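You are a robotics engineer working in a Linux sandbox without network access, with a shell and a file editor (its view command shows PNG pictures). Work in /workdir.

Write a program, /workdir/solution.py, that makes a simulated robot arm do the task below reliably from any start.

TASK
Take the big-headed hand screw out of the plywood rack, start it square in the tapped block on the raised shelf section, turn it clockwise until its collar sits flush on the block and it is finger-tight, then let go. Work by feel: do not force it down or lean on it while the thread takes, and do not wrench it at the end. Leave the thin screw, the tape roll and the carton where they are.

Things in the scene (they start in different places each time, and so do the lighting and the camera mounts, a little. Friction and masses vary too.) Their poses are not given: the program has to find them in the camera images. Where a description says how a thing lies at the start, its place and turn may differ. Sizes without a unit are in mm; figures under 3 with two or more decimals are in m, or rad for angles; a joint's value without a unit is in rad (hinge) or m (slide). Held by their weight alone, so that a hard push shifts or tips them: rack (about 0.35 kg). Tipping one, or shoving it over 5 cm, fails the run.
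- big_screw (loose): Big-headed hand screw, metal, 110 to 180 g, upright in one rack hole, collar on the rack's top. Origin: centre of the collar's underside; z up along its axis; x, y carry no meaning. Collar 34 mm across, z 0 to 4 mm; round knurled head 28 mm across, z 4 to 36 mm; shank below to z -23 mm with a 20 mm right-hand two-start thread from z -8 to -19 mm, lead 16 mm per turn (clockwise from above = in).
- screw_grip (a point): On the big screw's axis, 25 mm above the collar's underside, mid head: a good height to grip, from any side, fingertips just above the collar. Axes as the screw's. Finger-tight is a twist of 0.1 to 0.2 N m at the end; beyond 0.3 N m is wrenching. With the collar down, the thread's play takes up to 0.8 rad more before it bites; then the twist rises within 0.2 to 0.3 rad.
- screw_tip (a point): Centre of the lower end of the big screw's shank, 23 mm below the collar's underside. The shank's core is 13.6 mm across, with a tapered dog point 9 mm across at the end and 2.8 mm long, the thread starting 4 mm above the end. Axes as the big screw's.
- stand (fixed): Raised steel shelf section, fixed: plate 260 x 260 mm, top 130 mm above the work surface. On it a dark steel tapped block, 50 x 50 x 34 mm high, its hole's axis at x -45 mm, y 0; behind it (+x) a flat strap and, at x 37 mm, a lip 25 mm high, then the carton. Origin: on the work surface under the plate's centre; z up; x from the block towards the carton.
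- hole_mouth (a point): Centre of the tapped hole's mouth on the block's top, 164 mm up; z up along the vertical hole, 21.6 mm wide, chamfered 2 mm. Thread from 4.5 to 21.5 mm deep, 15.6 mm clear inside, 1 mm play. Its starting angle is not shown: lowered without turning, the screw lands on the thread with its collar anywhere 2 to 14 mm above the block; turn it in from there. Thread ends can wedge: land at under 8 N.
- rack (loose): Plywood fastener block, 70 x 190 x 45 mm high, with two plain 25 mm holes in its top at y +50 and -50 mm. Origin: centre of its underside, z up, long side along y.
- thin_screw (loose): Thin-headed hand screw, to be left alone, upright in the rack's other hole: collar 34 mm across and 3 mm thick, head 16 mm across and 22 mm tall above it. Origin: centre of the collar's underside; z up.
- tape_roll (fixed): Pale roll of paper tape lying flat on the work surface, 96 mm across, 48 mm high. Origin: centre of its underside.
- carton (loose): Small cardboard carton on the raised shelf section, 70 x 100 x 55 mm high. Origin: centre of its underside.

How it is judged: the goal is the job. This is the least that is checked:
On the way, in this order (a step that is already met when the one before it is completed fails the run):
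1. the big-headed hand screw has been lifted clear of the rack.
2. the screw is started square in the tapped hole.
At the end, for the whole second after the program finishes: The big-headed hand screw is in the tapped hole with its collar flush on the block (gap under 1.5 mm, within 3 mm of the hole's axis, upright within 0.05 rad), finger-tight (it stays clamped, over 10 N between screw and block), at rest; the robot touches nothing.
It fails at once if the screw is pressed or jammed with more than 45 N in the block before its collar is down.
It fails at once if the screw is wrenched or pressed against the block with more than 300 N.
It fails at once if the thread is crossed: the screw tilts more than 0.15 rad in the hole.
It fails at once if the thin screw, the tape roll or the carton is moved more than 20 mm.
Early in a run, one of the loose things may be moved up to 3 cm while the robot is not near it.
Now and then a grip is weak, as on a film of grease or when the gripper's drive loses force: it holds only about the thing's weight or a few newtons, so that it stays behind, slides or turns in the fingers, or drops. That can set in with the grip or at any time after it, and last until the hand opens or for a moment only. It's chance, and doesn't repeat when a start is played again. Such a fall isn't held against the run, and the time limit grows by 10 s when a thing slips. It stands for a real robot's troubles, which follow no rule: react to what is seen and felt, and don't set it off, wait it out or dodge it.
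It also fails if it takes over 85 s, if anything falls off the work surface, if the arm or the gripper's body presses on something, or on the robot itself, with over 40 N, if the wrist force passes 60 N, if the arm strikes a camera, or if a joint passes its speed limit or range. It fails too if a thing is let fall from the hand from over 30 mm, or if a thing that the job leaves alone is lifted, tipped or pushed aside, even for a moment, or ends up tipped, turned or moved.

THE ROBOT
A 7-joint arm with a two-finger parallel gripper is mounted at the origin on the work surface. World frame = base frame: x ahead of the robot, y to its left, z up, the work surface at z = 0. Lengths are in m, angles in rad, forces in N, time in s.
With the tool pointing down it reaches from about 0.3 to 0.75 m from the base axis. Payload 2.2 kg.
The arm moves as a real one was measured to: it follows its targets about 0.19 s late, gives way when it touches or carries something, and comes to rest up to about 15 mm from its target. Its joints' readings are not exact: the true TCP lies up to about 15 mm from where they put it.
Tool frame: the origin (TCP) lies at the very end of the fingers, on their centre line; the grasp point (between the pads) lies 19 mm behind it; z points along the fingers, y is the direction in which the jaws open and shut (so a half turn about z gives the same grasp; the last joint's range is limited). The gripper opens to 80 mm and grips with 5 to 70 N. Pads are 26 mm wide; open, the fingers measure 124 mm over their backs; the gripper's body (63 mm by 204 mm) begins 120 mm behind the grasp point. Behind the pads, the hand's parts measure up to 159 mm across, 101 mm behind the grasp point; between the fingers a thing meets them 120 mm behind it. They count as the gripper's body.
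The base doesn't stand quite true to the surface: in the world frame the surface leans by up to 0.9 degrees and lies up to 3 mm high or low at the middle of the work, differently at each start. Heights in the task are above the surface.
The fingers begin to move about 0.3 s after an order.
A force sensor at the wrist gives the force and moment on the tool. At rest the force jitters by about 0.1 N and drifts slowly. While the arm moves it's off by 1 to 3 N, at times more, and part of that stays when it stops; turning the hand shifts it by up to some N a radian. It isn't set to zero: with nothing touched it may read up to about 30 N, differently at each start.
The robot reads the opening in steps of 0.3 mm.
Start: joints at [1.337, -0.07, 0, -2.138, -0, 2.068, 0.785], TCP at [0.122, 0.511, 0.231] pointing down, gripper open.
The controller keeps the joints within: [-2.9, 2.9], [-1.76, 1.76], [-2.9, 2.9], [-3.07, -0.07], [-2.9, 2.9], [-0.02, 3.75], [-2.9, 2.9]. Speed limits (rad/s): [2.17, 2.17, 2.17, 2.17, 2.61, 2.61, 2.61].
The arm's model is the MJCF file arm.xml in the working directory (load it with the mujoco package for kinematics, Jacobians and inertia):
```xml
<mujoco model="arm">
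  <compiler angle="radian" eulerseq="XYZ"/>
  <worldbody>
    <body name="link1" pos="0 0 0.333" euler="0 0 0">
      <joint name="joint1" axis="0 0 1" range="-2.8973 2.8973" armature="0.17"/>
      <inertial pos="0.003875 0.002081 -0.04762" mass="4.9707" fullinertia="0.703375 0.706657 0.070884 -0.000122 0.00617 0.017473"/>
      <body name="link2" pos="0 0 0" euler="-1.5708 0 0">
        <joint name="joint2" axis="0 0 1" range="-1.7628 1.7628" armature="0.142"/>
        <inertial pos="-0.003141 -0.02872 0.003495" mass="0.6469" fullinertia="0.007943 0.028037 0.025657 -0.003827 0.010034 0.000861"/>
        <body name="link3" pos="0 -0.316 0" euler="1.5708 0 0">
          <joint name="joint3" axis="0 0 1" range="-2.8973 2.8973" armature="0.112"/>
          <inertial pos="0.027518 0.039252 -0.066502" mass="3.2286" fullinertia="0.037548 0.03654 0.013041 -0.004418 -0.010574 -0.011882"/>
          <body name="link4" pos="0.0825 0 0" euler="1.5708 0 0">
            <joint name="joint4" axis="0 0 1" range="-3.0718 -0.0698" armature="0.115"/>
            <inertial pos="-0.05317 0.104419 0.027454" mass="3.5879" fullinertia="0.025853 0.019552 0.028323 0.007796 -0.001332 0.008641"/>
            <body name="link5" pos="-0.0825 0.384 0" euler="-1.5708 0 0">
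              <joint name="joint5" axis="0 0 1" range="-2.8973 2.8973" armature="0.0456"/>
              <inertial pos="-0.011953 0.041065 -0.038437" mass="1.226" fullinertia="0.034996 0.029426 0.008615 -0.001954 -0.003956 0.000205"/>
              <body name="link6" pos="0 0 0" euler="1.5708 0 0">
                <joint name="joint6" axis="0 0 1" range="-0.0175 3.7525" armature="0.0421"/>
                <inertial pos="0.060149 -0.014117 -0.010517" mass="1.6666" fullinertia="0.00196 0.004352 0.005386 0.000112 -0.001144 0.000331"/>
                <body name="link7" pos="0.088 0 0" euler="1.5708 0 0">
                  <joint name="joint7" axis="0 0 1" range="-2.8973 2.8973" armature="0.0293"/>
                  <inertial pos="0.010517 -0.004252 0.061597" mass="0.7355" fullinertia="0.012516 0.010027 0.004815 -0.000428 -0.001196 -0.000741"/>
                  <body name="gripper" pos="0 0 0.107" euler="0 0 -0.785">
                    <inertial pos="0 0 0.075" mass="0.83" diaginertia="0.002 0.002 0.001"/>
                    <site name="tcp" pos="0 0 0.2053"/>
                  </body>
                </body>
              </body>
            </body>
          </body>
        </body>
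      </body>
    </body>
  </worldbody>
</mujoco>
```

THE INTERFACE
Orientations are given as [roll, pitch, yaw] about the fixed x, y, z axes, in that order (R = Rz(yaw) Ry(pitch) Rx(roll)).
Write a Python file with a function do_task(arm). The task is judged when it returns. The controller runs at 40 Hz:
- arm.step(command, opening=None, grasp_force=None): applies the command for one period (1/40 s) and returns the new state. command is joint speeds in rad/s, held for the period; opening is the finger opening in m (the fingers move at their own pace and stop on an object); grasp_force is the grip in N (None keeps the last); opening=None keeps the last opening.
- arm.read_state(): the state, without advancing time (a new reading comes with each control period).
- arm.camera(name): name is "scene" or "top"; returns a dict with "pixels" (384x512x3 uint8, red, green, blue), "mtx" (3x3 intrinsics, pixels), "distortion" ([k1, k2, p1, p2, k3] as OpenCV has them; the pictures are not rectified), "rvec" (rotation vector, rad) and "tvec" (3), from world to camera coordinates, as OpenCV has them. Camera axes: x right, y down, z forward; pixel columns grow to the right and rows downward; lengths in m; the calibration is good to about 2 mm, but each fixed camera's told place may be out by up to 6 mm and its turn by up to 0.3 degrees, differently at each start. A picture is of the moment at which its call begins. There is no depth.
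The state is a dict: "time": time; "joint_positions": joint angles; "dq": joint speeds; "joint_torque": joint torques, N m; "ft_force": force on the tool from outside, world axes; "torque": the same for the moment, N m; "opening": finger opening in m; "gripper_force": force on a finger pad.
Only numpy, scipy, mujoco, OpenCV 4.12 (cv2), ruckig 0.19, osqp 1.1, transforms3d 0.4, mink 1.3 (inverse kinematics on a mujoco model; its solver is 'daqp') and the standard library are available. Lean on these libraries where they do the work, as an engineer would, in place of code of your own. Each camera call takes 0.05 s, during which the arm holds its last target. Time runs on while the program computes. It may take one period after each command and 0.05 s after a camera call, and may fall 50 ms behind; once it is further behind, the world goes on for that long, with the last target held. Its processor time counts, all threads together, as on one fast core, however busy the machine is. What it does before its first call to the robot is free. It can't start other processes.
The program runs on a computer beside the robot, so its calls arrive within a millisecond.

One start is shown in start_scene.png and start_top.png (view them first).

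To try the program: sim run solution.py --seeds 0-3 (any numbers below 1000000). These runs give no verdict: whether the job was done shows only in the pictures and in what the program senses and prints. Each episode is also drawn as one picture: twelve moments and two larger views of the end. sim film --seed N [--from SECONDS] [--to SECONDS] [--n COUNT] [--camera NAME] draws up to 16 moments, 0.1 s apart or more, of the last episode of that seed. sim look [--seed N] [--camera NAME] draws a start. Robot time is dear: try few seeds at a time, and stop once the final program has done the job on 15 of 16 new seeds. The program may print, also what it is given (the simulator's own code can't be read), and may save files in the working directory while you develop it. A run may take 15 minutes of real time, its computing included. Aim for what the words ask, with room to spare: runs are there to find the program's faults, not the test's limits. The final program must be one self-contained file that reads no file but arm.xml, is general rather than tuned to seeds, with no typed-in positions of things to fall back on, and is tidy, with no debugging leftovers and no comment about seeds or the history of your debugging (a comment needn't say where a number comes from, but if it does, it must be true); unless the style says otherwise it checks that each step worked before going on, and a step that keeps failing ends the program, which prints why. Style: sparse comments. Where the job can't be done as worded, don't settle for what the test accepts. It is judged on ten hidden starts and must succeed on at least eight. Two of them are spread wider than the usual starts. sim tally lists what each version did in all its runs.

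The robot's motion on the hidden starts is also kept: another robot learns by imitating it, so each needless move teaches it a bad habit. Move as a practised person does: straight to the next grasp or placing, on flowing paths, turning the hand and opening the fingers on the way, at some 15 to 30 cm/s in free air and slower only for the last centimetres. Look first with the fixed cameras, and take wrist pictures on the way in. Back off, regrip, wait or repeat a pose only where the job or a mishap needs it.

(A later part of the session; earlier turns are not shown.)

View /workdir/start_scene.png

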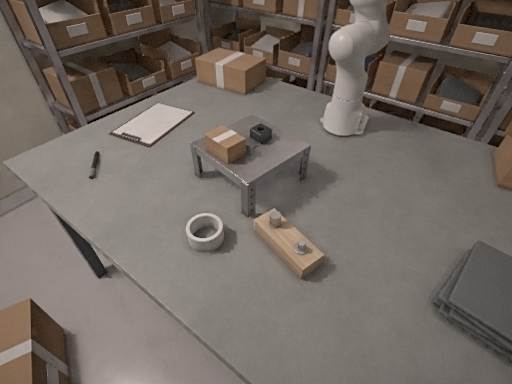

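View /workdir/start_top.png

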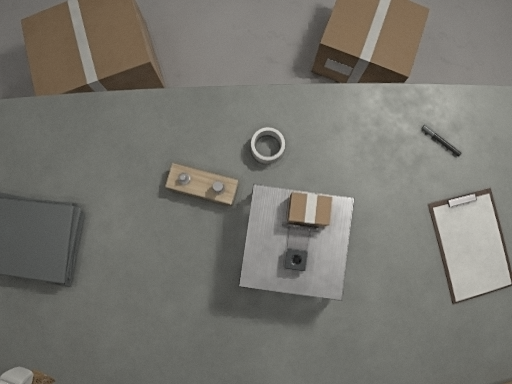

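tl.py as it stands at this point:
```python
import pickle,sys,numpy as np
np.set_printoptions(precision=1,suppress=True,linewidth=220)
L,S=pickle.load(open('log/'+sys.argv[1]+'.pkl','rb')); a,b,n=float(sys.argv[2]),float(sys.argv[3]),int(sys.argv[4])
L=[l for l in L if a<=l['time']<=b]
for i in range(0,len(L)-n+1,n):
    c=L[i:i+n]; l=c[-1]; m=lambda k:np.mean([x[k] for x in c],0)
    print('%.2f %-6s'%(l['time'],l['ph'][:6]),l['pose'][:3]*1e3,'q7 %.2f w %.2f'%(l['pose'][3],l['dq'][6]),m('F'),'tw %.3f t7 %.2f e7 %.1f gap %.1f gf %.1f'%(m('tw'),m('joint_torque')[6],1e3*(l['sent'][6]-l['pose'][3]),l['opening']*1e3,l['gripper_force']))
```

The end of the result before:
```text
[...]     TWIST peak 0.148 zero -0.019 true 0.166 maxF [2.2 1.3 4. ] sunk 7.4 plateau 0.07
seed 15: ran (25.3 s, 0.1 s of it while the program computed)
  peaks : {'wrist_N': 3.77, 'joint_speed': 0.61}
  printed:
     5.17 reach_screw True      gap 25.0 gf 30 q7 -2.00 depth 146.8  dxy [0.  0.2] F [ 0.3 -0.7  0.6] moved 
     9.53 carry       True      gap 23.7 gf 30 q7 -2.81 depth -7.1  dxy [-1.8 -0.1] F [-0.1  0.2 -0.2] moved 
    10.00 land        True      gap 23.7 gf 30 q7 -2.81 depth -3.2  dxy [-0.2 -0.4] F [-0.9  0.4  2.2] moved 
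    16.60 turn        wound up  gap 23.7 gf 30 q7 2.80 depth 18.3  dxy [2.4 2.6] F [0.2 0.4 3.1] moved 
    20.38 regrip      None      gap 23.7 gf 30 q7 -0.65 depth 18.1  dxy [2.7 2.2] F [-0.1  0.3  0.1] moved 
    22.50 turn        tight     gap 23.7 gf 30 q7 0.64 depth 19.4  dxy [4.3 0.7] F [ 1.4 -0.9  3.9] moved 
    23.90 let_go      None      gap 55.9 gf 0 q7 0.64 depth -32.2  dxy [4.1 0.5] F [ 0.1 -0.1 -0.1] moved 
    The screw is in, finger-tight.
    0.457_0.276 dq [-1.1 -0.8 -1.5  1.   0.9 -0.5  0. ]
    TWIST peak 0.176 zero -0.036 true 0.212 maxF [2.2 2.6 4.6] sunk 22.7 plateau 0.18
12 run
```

```bash
cd /workdir; python tl.py 0.466_0.245 14.7 16.2 2; echo;python tl.py 0.564_0.196 8.5 14.1 4; echo; python tl.py 0.562_-0.224 17 28.6 6; echo; python tl.py 0.457_0.276 5 17 8;python tl.py 0.457_0.276 21.5 23 4
```

```bash
cd /workdir; cat > crop.py <<'E'
import pickle,sys,numpy as np,cv2
from solution import *
tiles=[]
for nm in sys.argv[1:]:
    L,S=pickle.load(open('log/'+nm+'.pkl','rb')); sc=[s for s in S if s[0]=='scene']; c=[s for s in sc if s[3]=='carry']
    row=[]
    for n,st,sh,ph in [c[i] for i in np.linspace(0,len(c)-1,5).astype(int)]+[sc[-1]]:
        l=min(L,key=lambda l:abs(l['time']-st['time'])); v=View(n,sh); uv=v.project(l['pose'][:3]-[0,0,.055 if ph=='' else 0])[0]
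        row.append(cv2.resize(cv2.getRectSubPix(sh['pixels'],(50,50),tuple(uv))[...,::-1],None,fx=6,fy=6,interpolation=cv2.INTER_CUBIC))
    tiles.append(np.hstack(row))
cv2.imwrite('m.png',np.vstack(tiles))
E
python crop.py 0.457_0.276 0.562_-0.224 0.466_0.245 0.525_-0.080
```

View /workdir/m.png

```text
14.73 turn   [464.8 246.8 176.1] q7 0.10 w 0.47 [-2.4 -0.6  3.9] tw 0.025 t7 0.34 e7 112.1 gap 25.0 gf 30.0
14.78 turn   [464.7 246.6 176.1] q7 0.13 w 0.50 [-1.9 -0.1  3.1] tw 0.014 t7 0.42 e7 116.4 gap 25.0 gf 30.0
14.83 turn   [464.5 246.6 176.1] q7 0.15 w 0.51 [-1.4  0.   2.4] tw 0.001 t7 0.36 e7 119.8 gap 25.0 gf 30.0
14.88 turn   [464.4 246.5 176.1] q7 0.18 w 0.52 [-1.4 -0.7  2. ] tw 0.003 t7 0.36 e7 122.0 gap 25.0 gf 30.0
14.93 turn   [464.4 246.5 176.1] q7 0.21 w 0.53 [-1.4 -1.2  2.2] tw 0.010 t7 0.38 e7 122.8 gap 25.0 gf 30.0
14.98 turn   [464.4 246.6 176.1] q7 0.23 w 0.54 [-1.2 -1.1  3.2] tw 0.009 t7 0.45 e7 122.9 gap 25.0 gf 30.0
15.03 turn   [464.3 246.5 176.1] q7 0.26 w 0.55 [-1.1 -1.1  4. ] tw 0.006 t7 0.38 e7 122.5 gap 25.0 gf 30.0
15.08 turn   [464.1 246.4 176.1] q7 0.29 w 0.55 [-0.8 -0.9  3.8] tw 0.005 t7 0.34 e7 121.8 gap 25.0 gf 30.0
15.13 turn   [464.1 246.4 176.1] q7 0.31 w 0.56 [-0.4 -0.5  2.9] tw 0.002 t7 0.40 e7 121.5 gap 25.0 gf 30.0
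15.18 turn   [464.1 246.4 176.1] q7 0.34 w 0.55 [-0.5 -0.4  2.4] tw 0.002 t7 0.40 e7 121.2 gap 25.0 gf 30.0
15.23 turn   [464.1 246.4 176.1] q7 0.37 w 0.55 [-0.9 -0.2  2.1] tw 0.006 t7 0.41 e7 121.1 gap 25.0 gf 30.0
15.28 turn   [464.1 246.3 176.1] q7 0.40 w 0.55 [-1.   0.2  2.4] tw 0.010 t7 0.34 e7 121.3 gap 25.0 gf 30.0
15.33 turn   [464.  246.3 176. ] q7 0.42 w 0.55 [-1.1  0.9  2.7] tw 0.022 t7 0.41 e7 122.2 gap 25.0 gf 30.0
15.38 turn   [464.  246.3 176.1] q7 0.45 w 0.55 [-1.3  1.4  3.3] tw 0.024 t7 0.38 e7 124.0 gap 25.0 gf 30.0
15.43 turn   [463.9 246.5 176. ] q7 0.48 w 0.54 [-1.4  1.5  3.6] tw 0.026 t7 0.38 e7 124.9 gap 25.0 gf 30.0
15.48 turn   [463.9 246.6 176.1] q7 0.51 w 0.54 [-1.6  0.9  4.2] tw 0.033 t7 0.38 e7 125.6 gap 25.0 gf 30.0
15.53 turn   [463.7 246.9 176. ] q7 0.53 w 0.54 [-1.6  0.4  5.1] tw 0.043 t7 0.44 e7 126.2 gap 25.0 gf 30.0
15.58 turn   [463.6 247.1 176.1] q7 0.56 w 0.54 [-1.7  0.2  5.1] tw 0.046 t7 0.49 e7 126.7 gap 25.0 gf 30.0
15.63 turn   [463.4 247.2 176.1] q7 0.59 w 0.55 [-1.6  0.2  4.3] tw 0.052 t7 0.44 e7 127.0 gap 25.0 gf 30.0
15.68 turn   [463.2 247.4 176.1] q7 0.61 w 0.54 [-0.8  0.2  3.7] tw 0.089 t7 0.50 e7 106.1 gap 25.0 gf 30.0
15.73 turn   [463.1 247.5 176.1] q7 0.64 w 0.52 [-0.5 -0.3  3.3] tw 0.160 t7 0.53 e7 40.1 gap 25.0 gf 30.0
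15.78 let_go [463.1 247.5 176.1] q7 0.66 w 0.17 [-0.5 -1.   2.7] tw 0.220 t7 0.37 e7 -6.1 gap 25.0 gf 30.0
15.83 let_go [463.1 247.5 176.1] q7 0.66 w 0.00 [-0.8 -1.   2.9] tw 0.219 t7 0.35 e7 -26.7 gap 25.0 gf 30.0
15.88 let_go [463.  247.5 176.1] q7 0.66 w -0.05 [-0.9 -0.8  3. ] tw 0.212 t7 -0.19 e7 -35.7 gap 25.0 gf 30.0
15.93 let_go [463.  247.5 176.1] q7 0.66 w -0.11 [-0.8 -0.8  3. ] tw 0.145 t7 -0.28 e7 -33.9 gap 25.0 gf 30.0
15.98 let_go [463.1 247.5 176.1] q7 0.65 w -0.08 [-0.7 -0.9  2.9] tw 0.047 t7 -0.31 e7 -30.1 gap 25.0 gf 30.0
16.03 let_go [463.  247.5 176.1] q7 0.65 w -0.05 [-0.7 -0.9  2.8] tw -0.016 t7 -0.40 e7 -26.2 gap 25.0 gf 30.0
16.08 let_go [463.  247.4 176. ] q7 0.65 w -0.02 [-0.6 -0.8  2.3] tw -0.029 t7 -0.33 e7 -24.2 gap 27.3 gf 1.3
16.13 let_go [462.8 247.3 175.9] q7 0.65 w -0.01 [-0.6 -0.8  1.7] tw -0.025 t7 -0.39 e7 -23.5 gap 31.2 gf 0.0
16.18 let_go [462.5 247.2 175.6] q7 0.65 w -0.00 [-0.6 -0.8  1.2] tw -0.031 t7 -0.43 e7 -23.9 gap 35.9 gf 0.0

8.57 land   [570.4 198.7 186. ] q7 -2.81 w -0.00 [ 0.3 -0.3  0.9] tw -0.005 t7 -0.31 e7 -19.4 gap 25.2 gf 30.0
8.68 land   [570.4 198.6 185.9] q7 -2.81 w -0.00 [ 0.2 -0.2  1.4] tw -0.003 t7 -0.29 e7 -20.5 gap 25.2 gf 30.0
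8.78 land   [570.4 198.5 185.9] q7 -2.81 w 0.00 [ 0.2 -0.1  1.7] tw -0.005 t7 -0.24 e7 -20.6 gap 25.2 gf 30.0
8.88 turn   [570.4 198.4 185.8] q7 -2.81 w -0.00 [ 0.2 -0.1  2.2] tw -0.003 t7 -0.27 e7 28.0 gap 25.2 gf 30.0
8.97 turn   [570.5 198.4 185.8] q7 -2.80 w 0.20 [ 0.3 -0.1  2.2] tw -0.004 t7 0.36 e7 86.1 gap 25.2 gf 30.0
9.07 turn   [570.4 198.3 185.8] q7 -2.77 w 0.44 [ 0.3 -0.6  2.2] tw 0.000 t7 0.47 e7 130.5 gap 25.2 gf 30.0
9.18 turn   [570.4 198.3 185.7] q7 -2.72 w 0.64 [ 0.7 -1.6  2.1] tw 0.011 t7 0.48 e7 170.4 gap 25.2 gf 30.0
9.28 turn   [570.5 198.2 185.6] q7 -2.64 w 0.85 [ 1.2 -2.   2.6] tw 0.014 t7 0.45 e7 209.4 gap 25.2 gf 30.0
9.38 turn   [570.8 197.2 185.5] q7 -2.55 w 1.05 [ 0.6 -0.5  2.2] tw 0.009 t7 0.42 e7 241.2 gap 25.2 gf 30.0
9.47 turn   [570.9 196.7 185. ] q7 -2.43 w 1.14 [0.8 0.  1.6] tw 0.005 t7 0.39 e7 241.4 gap 25.2 gf 30.0
9.57 turn   [571.3 197.  184.4] q7 -2.32 w 1.12 [ 1.7 -0.5  1.3] tw 0.009 t7 0.35 e7 238.9 gap 25.2 gf 30.0
9.68 turn   [571.8 197.7 183. ] q7 -2.21 w 1.11 [ 1.4 -0.3  1.3] tw 0.004 t7 0.35 e7 236.1 gap 25.2 gf 30.0
9.78 turn   [572.1 197.7 181. ] q7 -2.10 w 1.11 [ 1.5 -0.   0.5] tw 0.004 t7 0.37 e7 234.2 gap 25.2 gf 30.0
9.88 turn   [572.  197.7 178.6] q7 -1.99 w 1.10 [ 1.  -0.4  0.7] tw 0.001 t7 0.32 e7 233.3 gap 25.2 gf 30.0
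9.97 turn   [572.2 197.8 176.6] q7 -1.88 w 1.10 [ 0.5 -0.7  1.4] tw 0.011 t7 0.37 e7 233.0 gap 25.2 gf 30.0
10.07 turn   [572.2 197.7 176.4] q7 -1.77 w 1.10 [ 0.4 -0.5  2.3] tw 0.005 t7 0.30 e7 233.4 gap 25.2 gf 30.0
10.18 turn   [572.1 197.6 176.1] q7 -1.66 w 1.10 [ 0.8 -0.   2.1] tw 0.006 t7 0.32 e7 233.9 gap 25.2 gf 30.0
10.28 turn   [572.1 197.6 175.9] q7 -1.55 w 1.10 [ 0.5 -0.7  1.4] tw 0.012 t7 0.37 e7 234.4 gap 25.2 gf 30.0
10.38 turn   [572.1 197.6 175.5] q7 -1.44 w 1.10 [ 0.2 -1.2  1.7] tw 0.004 t7 0.37 e7 233.7 gap 25.2 gf 30.0
10.47 turn   [572.1 197.6 175.2] q7 -1.33 w 1.10 [-0.2 -0.6  2.3] tw 0.002 t7 0.38 e7 233.5 gap 25.2 gf 30.0
10.57 turn   [572.  197.6 174.9] q7 -1.22 w 1.10 [ 0.3 -0.2  2.2] tw 0.005 t7 0.39 e7 234.1 gap 25.2 gf 30.0
10.68 turn   [571.9 197.5 174.7] q7 -1.11 w 1.10 [-0.4 -0.6  2.8] tw 0.008 t7 0.36 e7 234.7 gap 25.2 gf 30.0
10.78 turn   [571.8 197.5 174.5] q7 -1.00 w 1.10 [-1.2 -0.7  2.9] tw 0.009 t7 0.38 e7 235.3 gap 25.2 gf 30.0
10.88 turn   [571.7 197.5 174.2] q7 -0.89 w 1.10 [-1.6 -1.1  2.7] tw 0.009 t7 0.39 e7 235.1 gap 25.2 gf 30.0
10.97 turn   [571.5 197.4 173.9] q7 -0.78 w 1.10 [-1.4 -0.9  2.8] tw 0.003 t7 0.42 e7 235.2 gap 25.2 gf 30.0
11.07 turn   [571.4 197.4 173.6] q7 -0.67 w 1.10 [-1.  -0.7  3.1] tw 0.003 t7 0.38 e7 235.6 gap 25.2 gf 30.0
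11.18 turn   [571.3 197.3 173.4] q7 -0.56 w 1.10 [-1.6 -0.9  3. ] tw -0.002 t7 0.35 e7 235.4 gap 25.2 gf 30.0
11.28 turn   [571.  197.2 173.1] q7 -0.45 w 1.10 [-1.6 -1.   3.1] tw -0.005 t7 0.37 e7 235.8 gap 25.2 gf 30.0
11.38 turn   [570.8 197.1 172.8] q7 -0.34 w 1.10 [-1.  -0.7  3.1] tw -0.008 t7 0.32 e7 236.0 gap 25.2 gf 30.0
11.47 turn   [570.7 197.1 172.5] q7 -0.23 w 1.10 [-1.9 -0.4  3. ] tw -0.011 t7 0.35 e7 237.0 gap 25.2 gf 30.0
11.57 turn   [570.6 197.1 172.3] q7 -0.12 w 1.10 [-1.7  0.1  2.6] tw -0.010 t7 0.38 e7 238.9 gap 25.2 gf 30.0
11.68 turn   [570.2 197.5 172. ] q7 -0.01 w 1.10 [-1.1 -0.5  2.7] tw -0.008 t7 0.34 e7 239.4 gap 25.2 gf 30.0
11.78 turn   [569.7 197.7 171.7] q7 0.10 w 1.10 [-0.1 -0.9  3. ] tw -0.003 t7 0.41 e7 238.4 gap 25.2 gf 30.0
11.88 turn   [569.4 197.6 171.5] q7 0.21 w 1.10 [-0.3 -0.9  3.4] tw -0.001 t7 0.40 e7 237.6 gap 25.2 gf 30.0
11.97 turn   [569.4 197.5 171.2] q7 0.32 w 1.10 [-0.9 -0.1  2.2] tw -0.011 t7 0.32 e7 237.5 gap 25.2 gf 30.0
12.07 turn   [569.3 197.5 170.8] q7 0.43 w 1.10 [-0.7  0.7  2.8] tw -0.005 t7 0.35 e7 239.2 gap 25.2 gf 30.0
12.18 turn   [569.2 198.  170.6] q7 0.54 w 1.10 [-0.6  0.7  4.3] tw -0.009 t7 0.32 e7 239.5 gap 25.2 gf 30.0
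12.28 turn   [569.  198.5 170.6] q7 0.65 w 1.10 [-0.5 -0.1  3. ] tw -0.008 t7 0.32 e7 239.1 gap 25.2 gf 30.0
12.38 turn   [568.6 198.5 170.2] q7 0.76 w 0.93 [-0.3 -0.5  1.7] tw -0.009 t7 0.29 e7 195.1 gap 25.2 gf 30.0
12.47 turn   [569.1 198.6 170.2] q7 0.84 w 0.93 [-0.5  0.2  3. ] tw 0.017 t7 0.39 e7 207.4 gap 25.2 gf 30.0
12.57 turn   [569.2 198.7 170.2] q7 0.94 w 0.88 [-1.1 -0.   3.8] tw 0.016 t7 0.35 e7 202.0 gap 25.2 gf 30.0
12.68 turn   [569.1 198.7 170.2] q7 1.03 w 0.95 [-0.5  0.3  3.2] tw 0.014 t7 0.39 e7 126.3 gap 25.2 gf 30.0
12.78 turn   [569.1 198.7 170.2] q7 1.09 w 0.48 [0.1 0.3 2.4] tw 0.010 t7 0.23 e7 120.6 gap 25.2 gf 30.0
12.88 turn   [569.2 198.7 170.2] q7 1.14 w 0.52 [0.3 0.7 2.4] tw 0.012 t7 0.45 e7 125.9 gap 25.2 gf 30.0
12.97 turn   [569.2 198.7 170.3] q7 1.19 w 0.53 [0.2 0.5 2.7] tw 0.011 t7 0.39 e7 128.7 gap 25.2 gf 30.0
13.07 turn   [569.2 198.7 170.2] q7 1.25 w 0.54 [0.2 0.1 2.9] tw 0.007 t7 0.42 e7 130.1 gap 25.2 gf 30.0
13.18 turn   [569.2 198.7 170.2] q7 1.30 w 0.55 [0.1 0.1 3.1] tw 0.004 t7 0.40 e7 130.9 gap 25.2 gf 30.0
13.28 turn   [569.2 198.7 170.2] q7 1.36 w 0.54 [0.  0.7 3.2] tw 0.015 t7 0.41 e7 131.9 gap 25.2 gf 30.0
13.38 turn   [569.  199.1 170.2] q7 1.41 w 0.55 [0.4 1.4 2.8] tw 0.023 t7 0.41 e7 133.3 gap 25.2 gf 30.0
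13.47 turn   [568.8 199.6 170.2] q7 1.47 w 0.53 [0.8 0.9 2.6] tw 0.047 t7 0.47 e7 134.1 gap 25.2 gf 30.0
13.57 turn   [568.8 199.8 170.1] q7 1.52 w 0.51 [-0.4 -0.2  3.7] tw 0.142 t7 0.51 e7 42.8 gap 25.2 gf 30.0
13.68 let_go [568.7 199.8 170.1] q7 1.53 w -0.00 [-0.9 -0.5  3.9] tw 0.227 t7 0.35 e7 -15.6 gap 25.2 gf 30.0
13.78 let_go [568.7 199.8 170.1] q7 1.53 w -0.11 [-0.6 -0.7  3.9] tw 0.182 t7 -0.23 e7 -20.6 gap 25.2 gf 30.0
13.88 let_go [568.7 199.8 170.1] q7 1.52 w -0.03 [-0.6 -0.7  4. ] tw 0.016 t7 -0.34 e7 -8.6 gap 25.2 gf 30.0
13.97 let_go [568.5 199.8 169.6] q7 1.52 w -0.00 [-0.1 -0.5  2.8] tw -0.019 t7 -0.37 e7 -7.2 gap 31.5 gf 0.0
14.07 let_go [568.1 199.6 168. ] q7 1.52 w -0.00 [-0.2 -0.   2. ] tw -0.017 t7 -0.38 e7 -7.6 gap 40.8 gf 0.0

17.12 regrip [ 562.5 -226.7  177.7] q7 1.20 w -0.02 [-0.4 -0.4 -0. ] tw -0.008 t7 -0.40 e7 -15.3 gap 30.2 gf 0.3
17.27 turn   [ 562.3 -226.6  177.7] q7 1.20 w -0.01 [-0.5 -0.6 -0.2] tw -0.006 t7 -0.44 e7 20.2 gap 25.2 gf 30.0
17.43 turn   [ 562.1 -226.6  177.5] q7 1.21 w 0.28 [-0.5 -0.5 -0.1] tw -0.009 t7 0.27 e7 105.3 gap 26.5 gf 4.0
17.57 turn   [ 561.  -226.1  176.3] q7 1.27 w 0.60 [-0.8 -0.3  0.5] tw -0.002 t7 0.47 e7 165.4 gap 27.0 gf 3.0
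17.73 turn   [ 560.1 -225.7  175.2] q7 1.39 w 0.90 [-0.6 -0.5  0.1] tw 0.002 t7 0.43 e7 225.0 gap 27.0 gf 3.0
17.88 turn   [ 560.2 -225.8  173.8] q7 1.54 w 1.16 [-1.  -1.4 -0.1] tw 0.002 t7 0.39 e7 244.3 gap 27.0 gf 3.0
18.02 turn   [ 560.2 -226.1  171.6] q7 1.71 w 1.11 [ 0.1 -0.6  1.1] tw 0.007 t7 0.32 e7 239.8 gap 27.0 gf 3.0
18.18 turn   [ 560.4 -226.1  170.1] q7 1.88 w 1.10 [ 0.5 -0.6  0.5] tw 0.004 t7 0.37 e7 241.1 gap 27.0 gf 3.0
18.32 turn   [ 560.7 -226.2  168.8] q7 2.04 w 1.09 [ 1.3 -0.4  0.5] tw 0.004 t7 0.35 e7 242.3 gap 27.0 gf 3.0
18.48 turn   [ 561.  -226.   167.9] q7 2.21 w 1.10 [ 0.6 -0.1  1. ] tw 0.001 t7 0.34 e7 243.1 gap 27.3 gf 3.0
18.62 turn   [ 561.3 -226.   167.9] q7 2.37 w 1.10 [ 0.  -0.2  2.3] tw 0.002 t7 0.35 e7 243.5 gap 27.3 gf 3.0
18.77 turn   [ 561.5 -226.   167.9] q7 2.51 w 0.45 [-0.1 -0.9  2.3] tw 0.007 t7 0.17 e7 120.7 gap 27.3 gf 3.0
18.93 turn   [ 561.5 -226.   167.9] q7 2.58 w 0.51 [ 0.4 -0.3  2.3] tw 0.003 t7 0.40 e7 132.0 gap 27.3 gf 3.0
19.07 turn   [ 561.6 -226.1  167.8] q7 2.66 w 0.54 [ 0.5 -0.4  2.4] tw 0.002 t7 0.38 e7 135.6 gap 27.3 gf 3.0
19.23 turn   [ 561.7 -226.1  167.7] q7 2.74 w 0.54 [-0.  -0.6  2.7] tw 0.000 t7 0.36 e7 127.8 gap 27.3 gf 3.0
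19.38 regrip [ 561.6 -226.3  167.7] q7 2.81 w 0.27 [ 0.5 -0.9  2.7] tw 0.006 t7 0.29 e7 14.0 gap 27.3 gf 3.0
19.52 regrip [ 561.6 -226.4  167.7] q7 2.82 w -0.09 [ 0.5 -1.   2.9] tw -0.001 t7 -0.22 e7 -24.3 gap 27.3 gf 3.0
19.68 regrip [ 561.6 -226.2  167.7] q7 2.80 w -0.06 [ 0.1 -1.1  2.8] tw -0.008 t7 -0.40 e7 -19.0 gap 29.6 gf 1.1
19.82 regrip [ 560.9 -226.   165.7] q7 2.80 w -0.01 [-0.2 -0.5  1.1] tw -0.003 t7 -0.36 e7 -25.1 gap 42.9 gf 0.0
19.98 regrip [ 560.7 -225.8  164.4] q7 2.78 w -0.25 [-0.4 -0.1  0.6] tw -0.003 t7 -0.46 e7 -114.8 gap 45.8 gf 0.6
20.12 regrip [ 560.9 -225.9  165.1] q7 2.70 w -0.84 [-0.3  0.4  0.8] tw -0.005 t7 -0.50 e7 -231.1 gap 46.0 gf 0.0
20.27 regrip [ 561.1 -226.1  165.3] q7 2.54 w -1.31 [ 0.2 -0.6  0.4] tw 0.004 t7 -0.40 e7 -287.0 gap 46.0 gf 0.0
20.43 regrip [ 561.4 -226.5  165.9] q7 2.33 w -1.38 [-0.2 -0.2  0.2] tw -0.003 t7 -0.34 e7 -288.5 gap 46.0 gf 0.0
20.57 regrip [ 561.6 -226.6  166.7] q7 2.12 w -1.39 [0.6 0.1 0.1] tw -0.001 t7 -0.33 e7 -289.9 gap 46.0 gf 0.0
20.73 regrip [ 561.7 -226.6  167.1] q7 1.91 w -1.40 [ 0.2 -0.4 -0.4] tw -0.003 t7 -0.33 e7 -289.9 gap 46.0 gf 0.0
20.88 regrip [ 561.8 -226.6  167.2] q7 1.71 w -1.40 [-0.3 -0.6 -0.2] tw -0.006 t7 -0.33 e7 -289.5 gap 46.0 gf 0.0
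21.02 regrip [ 561.8 -226.6  167.3] q7 1.50 w -1.35 [-0.   0.8 -0.2] tw -0.007 t7 -0.34 e7 -250.9 gap 46.0 gf 0.0
21.18 regrip [ 561.8 -226.7  167.5] q7 1.32 w -0.91 [-0.5  0.7  0.5] tw -0.006 t7 -0.20 e7 -140.7 gap 46.0 gf 0.0
21.32 regrip [ 561.9 -226.7  167.6] q7 1.23 w -0.33 [-0.5 -0.1  0.1] tw -0.003 t7 -0.18 e7 -40.4 gap 46.0 gf 0.0
21.48 regrip [ 561.9 -226.7  167.7] q7 1.21 w -0.03 [-0.3 -0.  -0.1] tw -0.005 t7 -0.32 e7 -16.4 gap 43.9 gf 0.0
21.62 regrip [ 561.9 -226.7  167.7] q7 1.21 w -0.02 [-0.3 -0.3 -0.4] tw -0.006 t7 -0.38 e7 -14.9 gap 30.2 gf 0.7
21.77 turn   [ 562.  -226.6  168. ] q7 1.20 w -0.01 [-0.6 -0.8 -0.5] tw -0.003 t7 -0.38 e7 4.1 gap 24.4 gf 30.3
21.93 turn   [ 562.  -226.6  168. ] q7 1.21 w 0.21 [-0.3 -0.4 -0.5] tw -0.003 t7 0.11 e7 94.2 gap 24.4 gf 31.2
22.07 turn   [ 561.9 -226.6  167.9] q7 1.27 w 0.55 [-0.3  0.6  1.8] tw 0.015 t7 0.50 e7 155.8 gap 24.4 gf 31.2
22.23 turn   [ 561.9 -226.5  167.8] q7 1.37 w 0.69 [-0.5  0.8  2. ] tw 0.020 t7 0.41 e7 134.5 gap 24.4 gf 31.2
22.38 turn   [ 562.  -226.3  167.9] q7 1.46 w 0.55 [-0.9  0.5  2.8] tw 0.025 t7 0.39 e7 129.5 gap 24.4 gf 31.3
22.52 turn   [ 562.  -226.3  167.9] q7 1.54 w 0.55 [-1.1  0.4  3.1] tw 0.028 t7 0.37 e7 128.4 gap 24.4 gf 31.3
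22.68 turn   [ 562.  -226.3  167.9] q7 1.62 w 0.56 [-1.2  0.2  2.7] tw 0.031 t7 0.43 e7 126.5 gap 24.4 gf 31.3
22.82 turn   [ 561.9 -226.4  167.9] q7 1.70 w 0.55 [-1.   0.7  2.2] tw 0.023 t7 0.40 e7 125.7 gap 24.4 gf 31.3
22.98 turn   [ 561.8 -226.5  167.8] q7 1.79 w 0.55 [-0.2  0.7  3.1] tw 0.023 t7 0.44 e7 125.7 gap 24.4 gf 31.4
23.12 turn   [ 561.6 -226.5  167.7] q7 1.87 w 0.54 [-0.3  0.5  3.6] tw 0.031 t7 0.43 e7 126.2 gap 24.4 gf 31.4
23.27 turn   [ 561.5 -226.7  167.8] q7 1.95 w 0.55 [-0.5  0.3  3.2] tw 0.041 t7 0.40 e7 127.6 gap 24.4 gf 31.4
23.43 turn   [ 561.5 -226.7  167.8] q7 2.03 w 0.55 [0.  0.2 3.1] tw 0.040 t7 0.42 e7 129.1 gap 24.4 gf 31.4
23.57 turn   [ 561.5 -226.7  167.7] q7 2.12 w 0.55 [0.  0.2 2.3] tw 0.040 t7 0.39 e7 130.3 gap 24.4 gf 31.5
23.73 turn   [ 561.5 -226.7  167.8] q7 2.20 w 0.55 [ 0.  -0.5  2. ] tw 0.045 t7 0.45 e7 130.7 gap 24.4 gf 31.5
23.88 turn   [ 561.5 -226.7  167.7] q7 2.28 w 0.55 [-0.7 -0.4  2.6] tw 0.042 t7 0.44 e7 130.2 gap 24.4 gf 31.6
24.02 turn   [ 561.4 -226.6  167.6] q7 2.36 w 0.55 [-1.   0.2  3.3] tw 0.042 t7 0.45 e7 129.5 gap 24.4 gf 31.8
24.18 turn   [ 561.4 -226.6  167.5] q7 2.45 w 0.56 [-0.7  0.2  3.4] tw 0.044 t7 0.41 e7 128.2 gap 24.4 gf 31.8
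24.32 turn   [ 561.3 -226.6  167.5] q7 2.53 w 0.56 [-0.8 -0.3  3.3] tw 0.041 t7 0.44 e7 127.3 gap 24.4 gf 31.9
24.48 turn   [ 561.3 -226.7  167.5] q7 2.61 w 0.55 [-1.1 -0.   3.6] tw 0.042 t7 0.45 e7 125.0 gap 24.4 gf 32.0
24.62 turn   [ 561.1 -226.8  167.5] q7 2.70 w 0.55 [-1.   0.5  3.8] tw 0.045 t7 0.41 e7 124.8 gap 24.4 gf 32.0
24.77 turn   [ 561.  -226.8  167.5] q7 2.78 w 0.51 [-0.5  0.2  4. ] tw 0.049 t7 0.39 e7 83.1 gap 24.4 gf 31.9
24.93 turn   [ 561.  -226.8  167.6] q7 2.83 w 0.16 [-0.8  0.7  3.3] tw 0.048 t7 0.35 e7 30.7 gap 24.4 gf 31.8
25.07 turn   [ 560.9 -226.8  167.6] q7 2.84 w 0.03 [-0.5  0.3  2.9] tw 0.050 t7 0.42 e7 20.7 gap 24.4 gf 31.8
25.23 regrip [ 560.9 -226.8  167.6] q7 2.84 w -0.00 [-0.3 -0.   3.1] tw 0.043 t7 0.44 e7 -3.0 gap 24.4 gf 31.8
25.38 regrip [ 560.9 -226.8  167.6] q7 2.84 w -0.00 [-0.2 -0.1  3.2] tw 0.039 t7 -0.01 e7 -17.7 gap 24.4 gf 31.8
25.52 regrip [ 560.7 -226.8  167.4] q7 2.84 w 0.00 [-0.3 -0.1  3.1] tw 0.007 t7 -0.28 e7 -18.9 gap 30.7 gf 1.1
25.68 regrip [ 557.9 -226.   164.5] q7 2.84 w 0.00 [ 0.  -0.1  1.1] tw -0.011 t7 -0.34 e7 -40.7 gap 43.9 gf 0.6
25.82 regrip [ 557.8 -225.9  164.5] q7 2.82 w -0.33 [-0.6  0.3  0.6] tw -0.011 t7 -0.50 e7 -142.7 gap 46.0 gf 0.5
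25.98 regrip [ 558.1 -226.1  165. ] q7 2.73 w -0.94 [-0.6 -0.2  0. ] tw -0.007 t7 -0.47 e7 -252.5 gap 46.0 gf 0.1
26.12 regrip [ 558.5 -226.3  165.3] q7 2.55 w -1.34 [ 0.3 -0.1 -1. ] tw -0.003 t7 -0.46 e7 -292.3 gap 46.0 gf 0.0
26.27 regrip [ 559.1 -226.5  166. ] q7 2.34 w -1.38 [ 0.9  0.1 -0.1] tw -0.011 t7 -0.33 e7 -293.1 gap 46.0 gf 0.0
26.43 regrip [ 559.6 -226.6  166.5] q7 2.14 w -1.39 [-0.6  0.7 -0.3] tw -0.014 t7 -0.34 e7 -294.4 gap 46.0 gf 0.0
26.57 regrip [ 559.8 -226.7  166.7] q7 1.93 w -1.39 [-0.  -0.  -0.5] tw -0.011 t7 -0.33 e7 -294.2 gap 46.0 gf 0.0
26.73 regrip [ 560.2 -226.7  167. ] q7 1.72 w -1.39 [ 0.4 -0.2  0.8] tw -0.011 t7 -0.35 e7 -294.0 gap 46.0 gf 0.0
26.88 regrip [ 560.6 -226.4  167.3] q7 1.51 w -1.31 [ 0.7 -0.3  0.2] tw -0.010 t7 -0.26 e7 -245.8 gap 46.0 gf 0.0
27.02 regrip [ 560.8 -226.5  167.5] q7 1.35 w -0.82 [ 0.5 -0.7  0.2] tw -0.011 t7 -0.24 e7 -135.0 gap 46.0 gf 0.0
27.18 regrip [ 560.7 -226.7  167.6] q7 1.27 w -0.26 [ 0.2 -0.   0.1] tw -0.008 t7 -0.24 e7 -44.8 gap 46.0 gf 0.0
27.32 regrip [ 560.5 -227.3  167.6] q7 1.25 w -0.02 [-0.4  0.  -0.3] tw -0.006 t7 -0.36 e7 -28.1 gap 41.9 gf 0.0
27.48 regrip [ 561.1 -227.4  168. ] q7 1.25 w -0.01 [-0.1  0.3 -0.3] tw -0.009 t7 -0.37 e7 -24.4 gap 27.8 gf 2.5
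27.62 turn   [ 561.7 -227.   168.1] q7 1.25 w -0.00 [-0.3  0.1 -0.5] tw -0.010 t7 -0.46 e7 10.2 gap 24.4 gf 30.3
27.77 turn   [ 561.7 -227.1  168. ] q7 1.26 w 0.27 [-0.6 -0.2 -0. ] tw -0.005 t7 0.26 e7 94.1 gap 24.4 gf 30.3
27.93 turn   [ 561.7 -227.5  168. ] q7 1.32 w 0.58 [-0.6 -0.3  0.7] tw 0.033 t7 0.50 e7 127.9 gap 24.4 gf 30.3
28.07 let_go [ 561.8 -227.5  168. ] q7 1.39 w 0.02 [-0.3  0.1  1.4] tw 0.198 t7 0.43 e7 -22.5 gap 24.4 gf 30.4
28.23 let_go [ 561.8 -227.5  168. ] q7 1.38 w -0.11 [0.2 0.3 1.4] tw 0.203 t7 -0.14 e7 -35.4 gap 24.4 gf 30.4
28.38 let_go [ 561.8 -227.5  167.9] q7 1.38 w -0.03 [0.2 0.2 1.3] tw 0.062 t7 -0.28 e7 -27.2 gap 28.6 gf 0.9
28.52 let_go [ 561.4 -227.7  166.8] q7 1.37 w -0.01 [-0.4 -0.1  0.6] tw -0.011 t7 -0.37 e7 -27.3 gap 42.6 gf 0.0

5.17 reach_ [ 559.5 -235.4   52.6] q7 -2.00 w -0.00 [ 0.3 -0.5  0.5] tw 0.017 t7 0.01 e7 8.1 gap 25.0 gf 30.0
5.42 carry  [ 560.2 -235.7   54.1] q7 -2.00 w -0.00 [ 0.3 -0.4 -0.6] tw 0.009 t7 0.12 e7 9.4 gap 23.7 gf 30.0
5.67 carry  [ 561.3 -237.    84.7] q7 -2.00 w 0.00 [ 0.1  0.1 -2.7] tw 0.001 t7 0.21 e7 -2.5 gap 23.7 gf 30.0
5.92 carry  [ 558.6 -235.8  146.6] q7 -2.04 w -0.39 [ 0.1 -0.1 -1.3] tw 0.004 t7 -0.28 e7 -166.3 gap 23.7 gf 30.0
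6.17 carry  [ 556.  -226.6  204.5] q7 -2.29 w -1.42 [-0.2  0.4 -0.3] tw -0.003 t7 -0.55 e7 -233.8 gap 23.7 gf 30.0
6.38 carry  [ 550.1 -201.2  235. ] q7 -2.55 w -1.50 [ 0.3 -0.5  2.2] tw 0.004 t7 -0.32 e7 -258.6 gap 23.7 gf 30.0
6.62 carry  [ 536.4 -149.   243.2] q7 -2.78 w -0.33 [ 0.1 -0.6  0. ] tw 0.004 t7 -0.17 e7 -44.3 gap 23.7 gf 30.0
6.88 carry  [526.7 -84.9 244.8] q7 -2.81 w -0.01 [-0.6  0.1 -0.4] tw 0.002 t7 -0.33 e7 -20.7 gap 23.7 gf 30.0
7.12 carry  [517.  -22.3 244.1] q7 -2.81 w 0.00 [-0.6  1.   0.3] tw 0.001 t7 -0.36 e7 -17.9 gap 23.7 gf 30.0
7.38 carry  [507.4  39.1 243.9] q7 -2.81 w -0.03 [ 0.6 -0.5 -0.3] tw 0.002 t7 -0.36 e7 -16.0 gap 23.7 gf 30.0
7.58 carry  [499.   89.6 244.7] q7 -2.81 w 0.00 [ 0.4 -0.   0.1] tw -0.002 t7 -0.29 e7 -10.1 gap 23.7 gf 30.0
7.83 carry  [485.5 150.7 244.1] q7 -2.81 w -0.00 [-0.3 -0.5 -0.1] tw -0.002 t7 -0.17 e7 -3.9 gap 23.7 gf 30.0
8.07 carry  [477.8 213.6 245.2] q7 -2.81 w -0.00 [ 0.2 -0.4  0.3] tw -0.002 t7 -0.07 e7 -2.6 gap 23.7 gf 30.0
8.32 carry  [468.6 257.  241. ] q7 -2.81 w -0.00 [-0.8  1.5  0.6] tw -0.004 t7 0.08 e7 4.3 gap 23.7 gf 30.0
8.57 carry  [464.2 273.8 229. ] q7 -2.81 w -0.00 [-0.4  0.1 -0.3] tw -0.002 t7 0.18 e7 18.7 gap 23.7 gf 30.0
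8.78 carry  [461.7 272.6 216.7] q7 -2.81 w 0.00 [ 0.5  0.2 -0.2] tw -0.003 t7 0.31 e7 20.2 gap 23.7 gf 30.0
9.03 carry  [459.1 270.6 211.6] q7 -2.81 w 0.00 [ 0.2 -0.5 -0.5] tw -0.001 t7 0.29 e7 19.4 gap 23.7 gf 30.0
9.28 carry  [456.3 272.8 212. ] q7 -2.81 w -0.00 [ 0.3 -0.2  0.1] tw 0.001 t7 0.30 e7 21.1 gap 23.7 gf 30.0
9.53 carry  [453.2 273.1 203.7] q7 -2.81 w -0.00 [0.2 0.  0.1] tw 0.001 t7 0.27 e7 18.8 gap 23.7 gf 30.0
9.72 land   [454.  273.  200.5] q7 -2.81 w -0.00 [-0.3 -0.2 -0.5] tw -0.003 t7 0.32 e7 17.3 gap 23.7 gf 30.0
9.93 land   [454.8 272.8 199.8] q7 -2.81 w -0.00 [-0.4  0.1  1.3] tw -0.011 t7 0.32 e7 18.3 gap 23.7 gf 30.0
10.12 turn   [454.8 272.9 199.8] q7 -2.81 w 0.07 [-0.8  0.3  2.2] tw -0.012 t7 0.36 e7 72.1 gap 23.7 gf 30.0
10.32 turn   [454.9 273.  199.8] q7 -2.75 w 0.54 [-0.4 -0.6  2.1] tw -0.002 t7 0.46 e7 159.1 gap 23.7 gf 30.0
10.53 turn   [455.3 273.3 199.7] q7 -2.60 w 0.95 [ 0.2 -0.9  2.3] tw 0.009 t7 0.44 e7 237.8 gap 23.7 gf 30.0
10.72 turn   [455.7 272.7 199.7] q7 -2.38 w 0.73 [ 0.3 -0.7  2.8] tw 0.012 t7 0.29 e7 119.0 gap 23.7 gf 30.0
10.93 turn   [455.9 272.3 199.7] q7 -2.28 w 0.52 [ 0.6 -1.   2.7] tw 0.016 t7 0.36 e7 126.9 gap 23.7 gf 30.0
11.12 turn   [456.4 271.8 199.7] q7 -2.17 w 0.54 [ 0.1 -0.2  2.5] tw 0.007 t7 0.39 e7 132.9 gap 23.7 gf 30.0
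11.32 turn   [456.5 271.9 199.5] q7 -2.07 w 0.54 [ 0.3 -0.6  3.5] tw 0.010 t7 0.39 e7 135.8 gap 23.7 gf 30.0
11.53 turn   [456.6 271.9 199.5] q7 -1.96 w 0.56 [ 0.5 -1.6  3.2] tw 0.008 t7 0.43 e7 132.2 gap 23.7 gf 30.0
11.72 turn   [457.2 271.1 199.5] q7 -1.85 w 0.55 [ 0.2 -1.1  3.7] tw 0.004 t7 0.37 e7 131.1 gap 23.7 gf 30.0
11.93 turn   [457.3 270.6 199.5] q7 -1.74 w 0.55 [-0.2 -1.5  3.4] tw 0.007 t7 0.35 e7 131.3 gap 23.7 gf 30.0
12.12 turn   [457.5 270.1 199.4] q7 -1.63 w 0.55 [-0.9 -1.3  3.3] tw 0.003 t7 0.37 e7 131.3 gap 23.7 gf 30.0
12.32 turn   [457.6 270.  199.4] q7 -1.52 w 0.56 [-0.5 -1.5  2.7] tw 0.001 t7 0.37 e7 130.8 gap 23.7 gf 30.0
12.53 turn   [457.6 269.6 199.2] q7 -1.41 w 0.55 [-0.5 -1.1  2.8] tw -0.002 t7 0.37 e7 131.2 gap 23.7 gf 30.0
12.72 turn   [457.4 269.1 198.8] q7 -1.29 w 0.66 [-0.2 -0.8  2.4] tw -0.009 t7 0.40 e7 180.8 gap 23.7 gf 30.0
12.93 turn   [457.1 268.9 197.1] q7 -1.11 w 1.09 [1.  0.5 1. ] tw -0.015 t7 0.42 e7 247.6 gap 23.7 gf 30.0
13.12 turn   [458.3 269.4 192.8] q7 -0.89 w 1.12 [ 1.2 -0.3  0.9] tw -0.011 t7 0.38 e7 240.2 gap 23.7 gf 30.0
13.32 turn   [458.1 269.3 189.4] q7 -0.67 w 1.10 [1.  0.2 1.2] tw -0.006 t7 0.35 e7 238.5 gap 23.7 gf 30.0
13.53 turn   [457.8 268.8 187.5] q7 -0.45 w 1.10 [ 0.5 -0.6  0.2] tw 0.001 t7 0.35 e7 238.2 gap 23.7 gf 30.0
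13.72 turn   [457.3 268.5 185.6] q7 -0.23 w 1.10 [-0.5 -0.6  0.7] tw 0.015 t7 0.36 e7 238.7 gap 23.7 gf 30.0
13.93 turn   [457.  268.7 185.4] q7 -0.01 w 1.10 [-1.9  0.1  3.2] tw 0.019 t7 0.36 e7 195.9 gap 23.7 gf 30.0
14.12 turn   [456.3 269.7 185.1] q7 0.16 w 0.70 [-1.3  0.1  2.6] tw 0.009 t7 0.30 e7 186.0 gap 23.7 gf 30.0
14.32 turn   [455.7 269.4 184.6] q7 0.34 w 1.12 [-0.6 -0.2  2.6] tw 0.001 t7 0.42 e7 244.3 gap 23.7 gf 30.0
14.53 turn   [455.8 269.5 184. ] q7 0.57 w 1.12 [0.1 0.7 2.6] tw -0.010 t7 0.34 e7 238.5 gap 23.7 gf 30.0
14.72 turn   [455.5 269.7 183.3] q7 0.79 w 1.10 [-1.   0.9  2.2] tw 0.002 t7 0.36 e7 240.9 gap 23.7 gf 30.0
14.93 turn   [454.8 270.9 183. ] q7 1.01 w 1.11 [-0.4  0.3  3.1] tw 0.005 t7 0.35 e7 236.8 gap 23.7 gf 30.0
15.12 turn   [454.9 271.  182.3] q7 1.23 w 1.10 [0.6 1.  2.7] tw 0.003 t7 0.35 e7 235.8 gap 23.7 gf 30.0
15.32 turn   [454.8 271.6 181.7] q7 1.45 w 1.10 [0.2 2.  2.6] tw 0.006 t7 0.36 e7 239.6 gap 23.7 gf 30.0
15.53 turn   [454.6 272.3 181.1] q7 1.67 w 1.10 [0.1 1.1 3.7] tw -0.004 t7 0.36 e7 239.7 gap 23.7 gf 30.0
15.72 turn   [455.  272.8 180.6] q7 1.89 w 1.10 [-0.1  1.6  2.2] tw -0.002 t7 0.36 e7 239.8 gap 23.7 gf 30.0
15.93 turn   [455.3 273.8 180.1] q7 2.11 w 1.10 [0.4 2.2 2.8] tw 0.000 t7 0.33 e7 240.2 gap 23.7 gf 30.0
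16.12 turn   [456.1 274.4 179.7] q7 2.33 w 1.10 [-0.2  0.1  3.5] tw 0.001 t7 0.40 e7 240.6 gap 23.7 gf 30.0
16.32 turn   [456.1 274.5 178.9] q7 2.55 w 1.10 [0.6 1.5 1.7] tw -0.004 t7 0.36 e7 240.6 gap 23.7 gf 30.0
16.52 turn   [457.  275.3 178.5] q7 2.75 w 0.76 [1.2 1.8 2.8] tw -0.001 t7 0.28 e7 110.8 gap 23.7 gf 30.0
16.73 regrip [457.6 276.2 178.2] q7 2.82 w 0.00 [0.2 0.4 3.4] tw 0.000 t7 0.16 e7 -36.7 gap 23.7 gf 30.0
16.93 regrip [457.5 276.2 178.2] q7 2.80 w -0.08 [ 0.1 -0.1  3.7] tw -0.014 t7 -0.43 e7 -19.1 gap 24.4 gf 17.3
21.57 turn   [458.  275.3 177.5] q7 0.14 w 0.52 [0.9 0.7 2.6] tw 0.028 t7 0.41 e7 127.0 gap 23.7 gf 30.0
21.68 turn   [458.  275.3 177.4] q7 0.19 w 0.53 [1.5 0.  2.4] tw 0.028 t7 0.42 e7 128.0 gap 23.7 gf 30.0
21.77 turn   [458.1 275.  177.3] q7 0.24 w 0.55 [ 1.3 -0.5  2.5] tw 0.026 t7 0.44 e7 128.9 gap 23.7 gf 30.0
21.88 turn   [458.3 275.1 177.3] q7 0.30 w 0.55 [0.7 0.5 2.6] tw 0.016 t7 0.44 e7 128.9 gap 23.7 gf 30.0
21.98 turn   [458.3 275.1 177.3] q7 0.35 w 0.55 [0.9 0.5 2.9] tw 0.021 t7 0.43 e7 129.5 gap 23.7 gf 30.0
22.07 turn   [458.4 274.9 177.3] q7 0.41 w 0.55 [ 1.4 -0.1  3.3] tw 0.018 t7 0.45 e7 129.5 gap 23.7 gf 30.0
22.18 turn   [458.6 274.7 177.3] q7 0.46 w 0.55 [ 1.2 -0.3  2.9] tw 0.015 t7 0.45 e7 129.6 gap 23.7 gf 30.0
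22.27 turn   [458.8 274.7 177.3] q7 0.52 w 0.54 [ 0.7 -0.5  3.1] tw 0.032 t7 0.40 e7 129.8 gap 23.7 gf 30.0
22.38 turn   [459.  274.2 177.3] q7 0.57 w 0.54 [ 0.8 -0.5  4.3] tw 0.050 t7 0.49 e7 130.9 gap 23.7 gf 30.0
22.48 turn   [459.2 273.9 177.3] q7 0.63 w 0.53 [ 0.9 -1.   4.3] tw 0.106 t7 0.52 e7 53.1 gap 23.7 gf 30.0
22.57 let_go [459.3 273.9 177.3] q7 0.65 w 0.00 [ 1.4 -1.   3.7] tw 0.170 t7 0.44 e7 -7.7 gap 23.7 gf 30.0
22.68 let_go [459.3 273.9 177.3] q7 0.65 w -0.05 [ 0.8 -0.9  3.4] tw 0.158 t7 -0.05 e7 -24.5 gap 23.7 gf 30.0
22.77 let_go [459.3 273.9 177.3] q7 0.64 w -0.06 [ 0.5 -0.6  3.3] tw 0.100 t7 -0.27 e7 -13.9 gap 23.7 gf 30.0
22.88 let_go [459.3 273.8 177.2] q7 0.64 w 0.00 [ 0.4 -0.1  3.1] tw 0.035 t7 -0.28 e7 -6.7 gap 27.8 gf 0.5
22.98 let_go [458.5 273.4 175.2] q7 0.64 w -0.00 [ 0.6 -0.   1.5] tw -0.034 t7 -0.25 e7 -0.1 gap 36.9 gf 0.0
```

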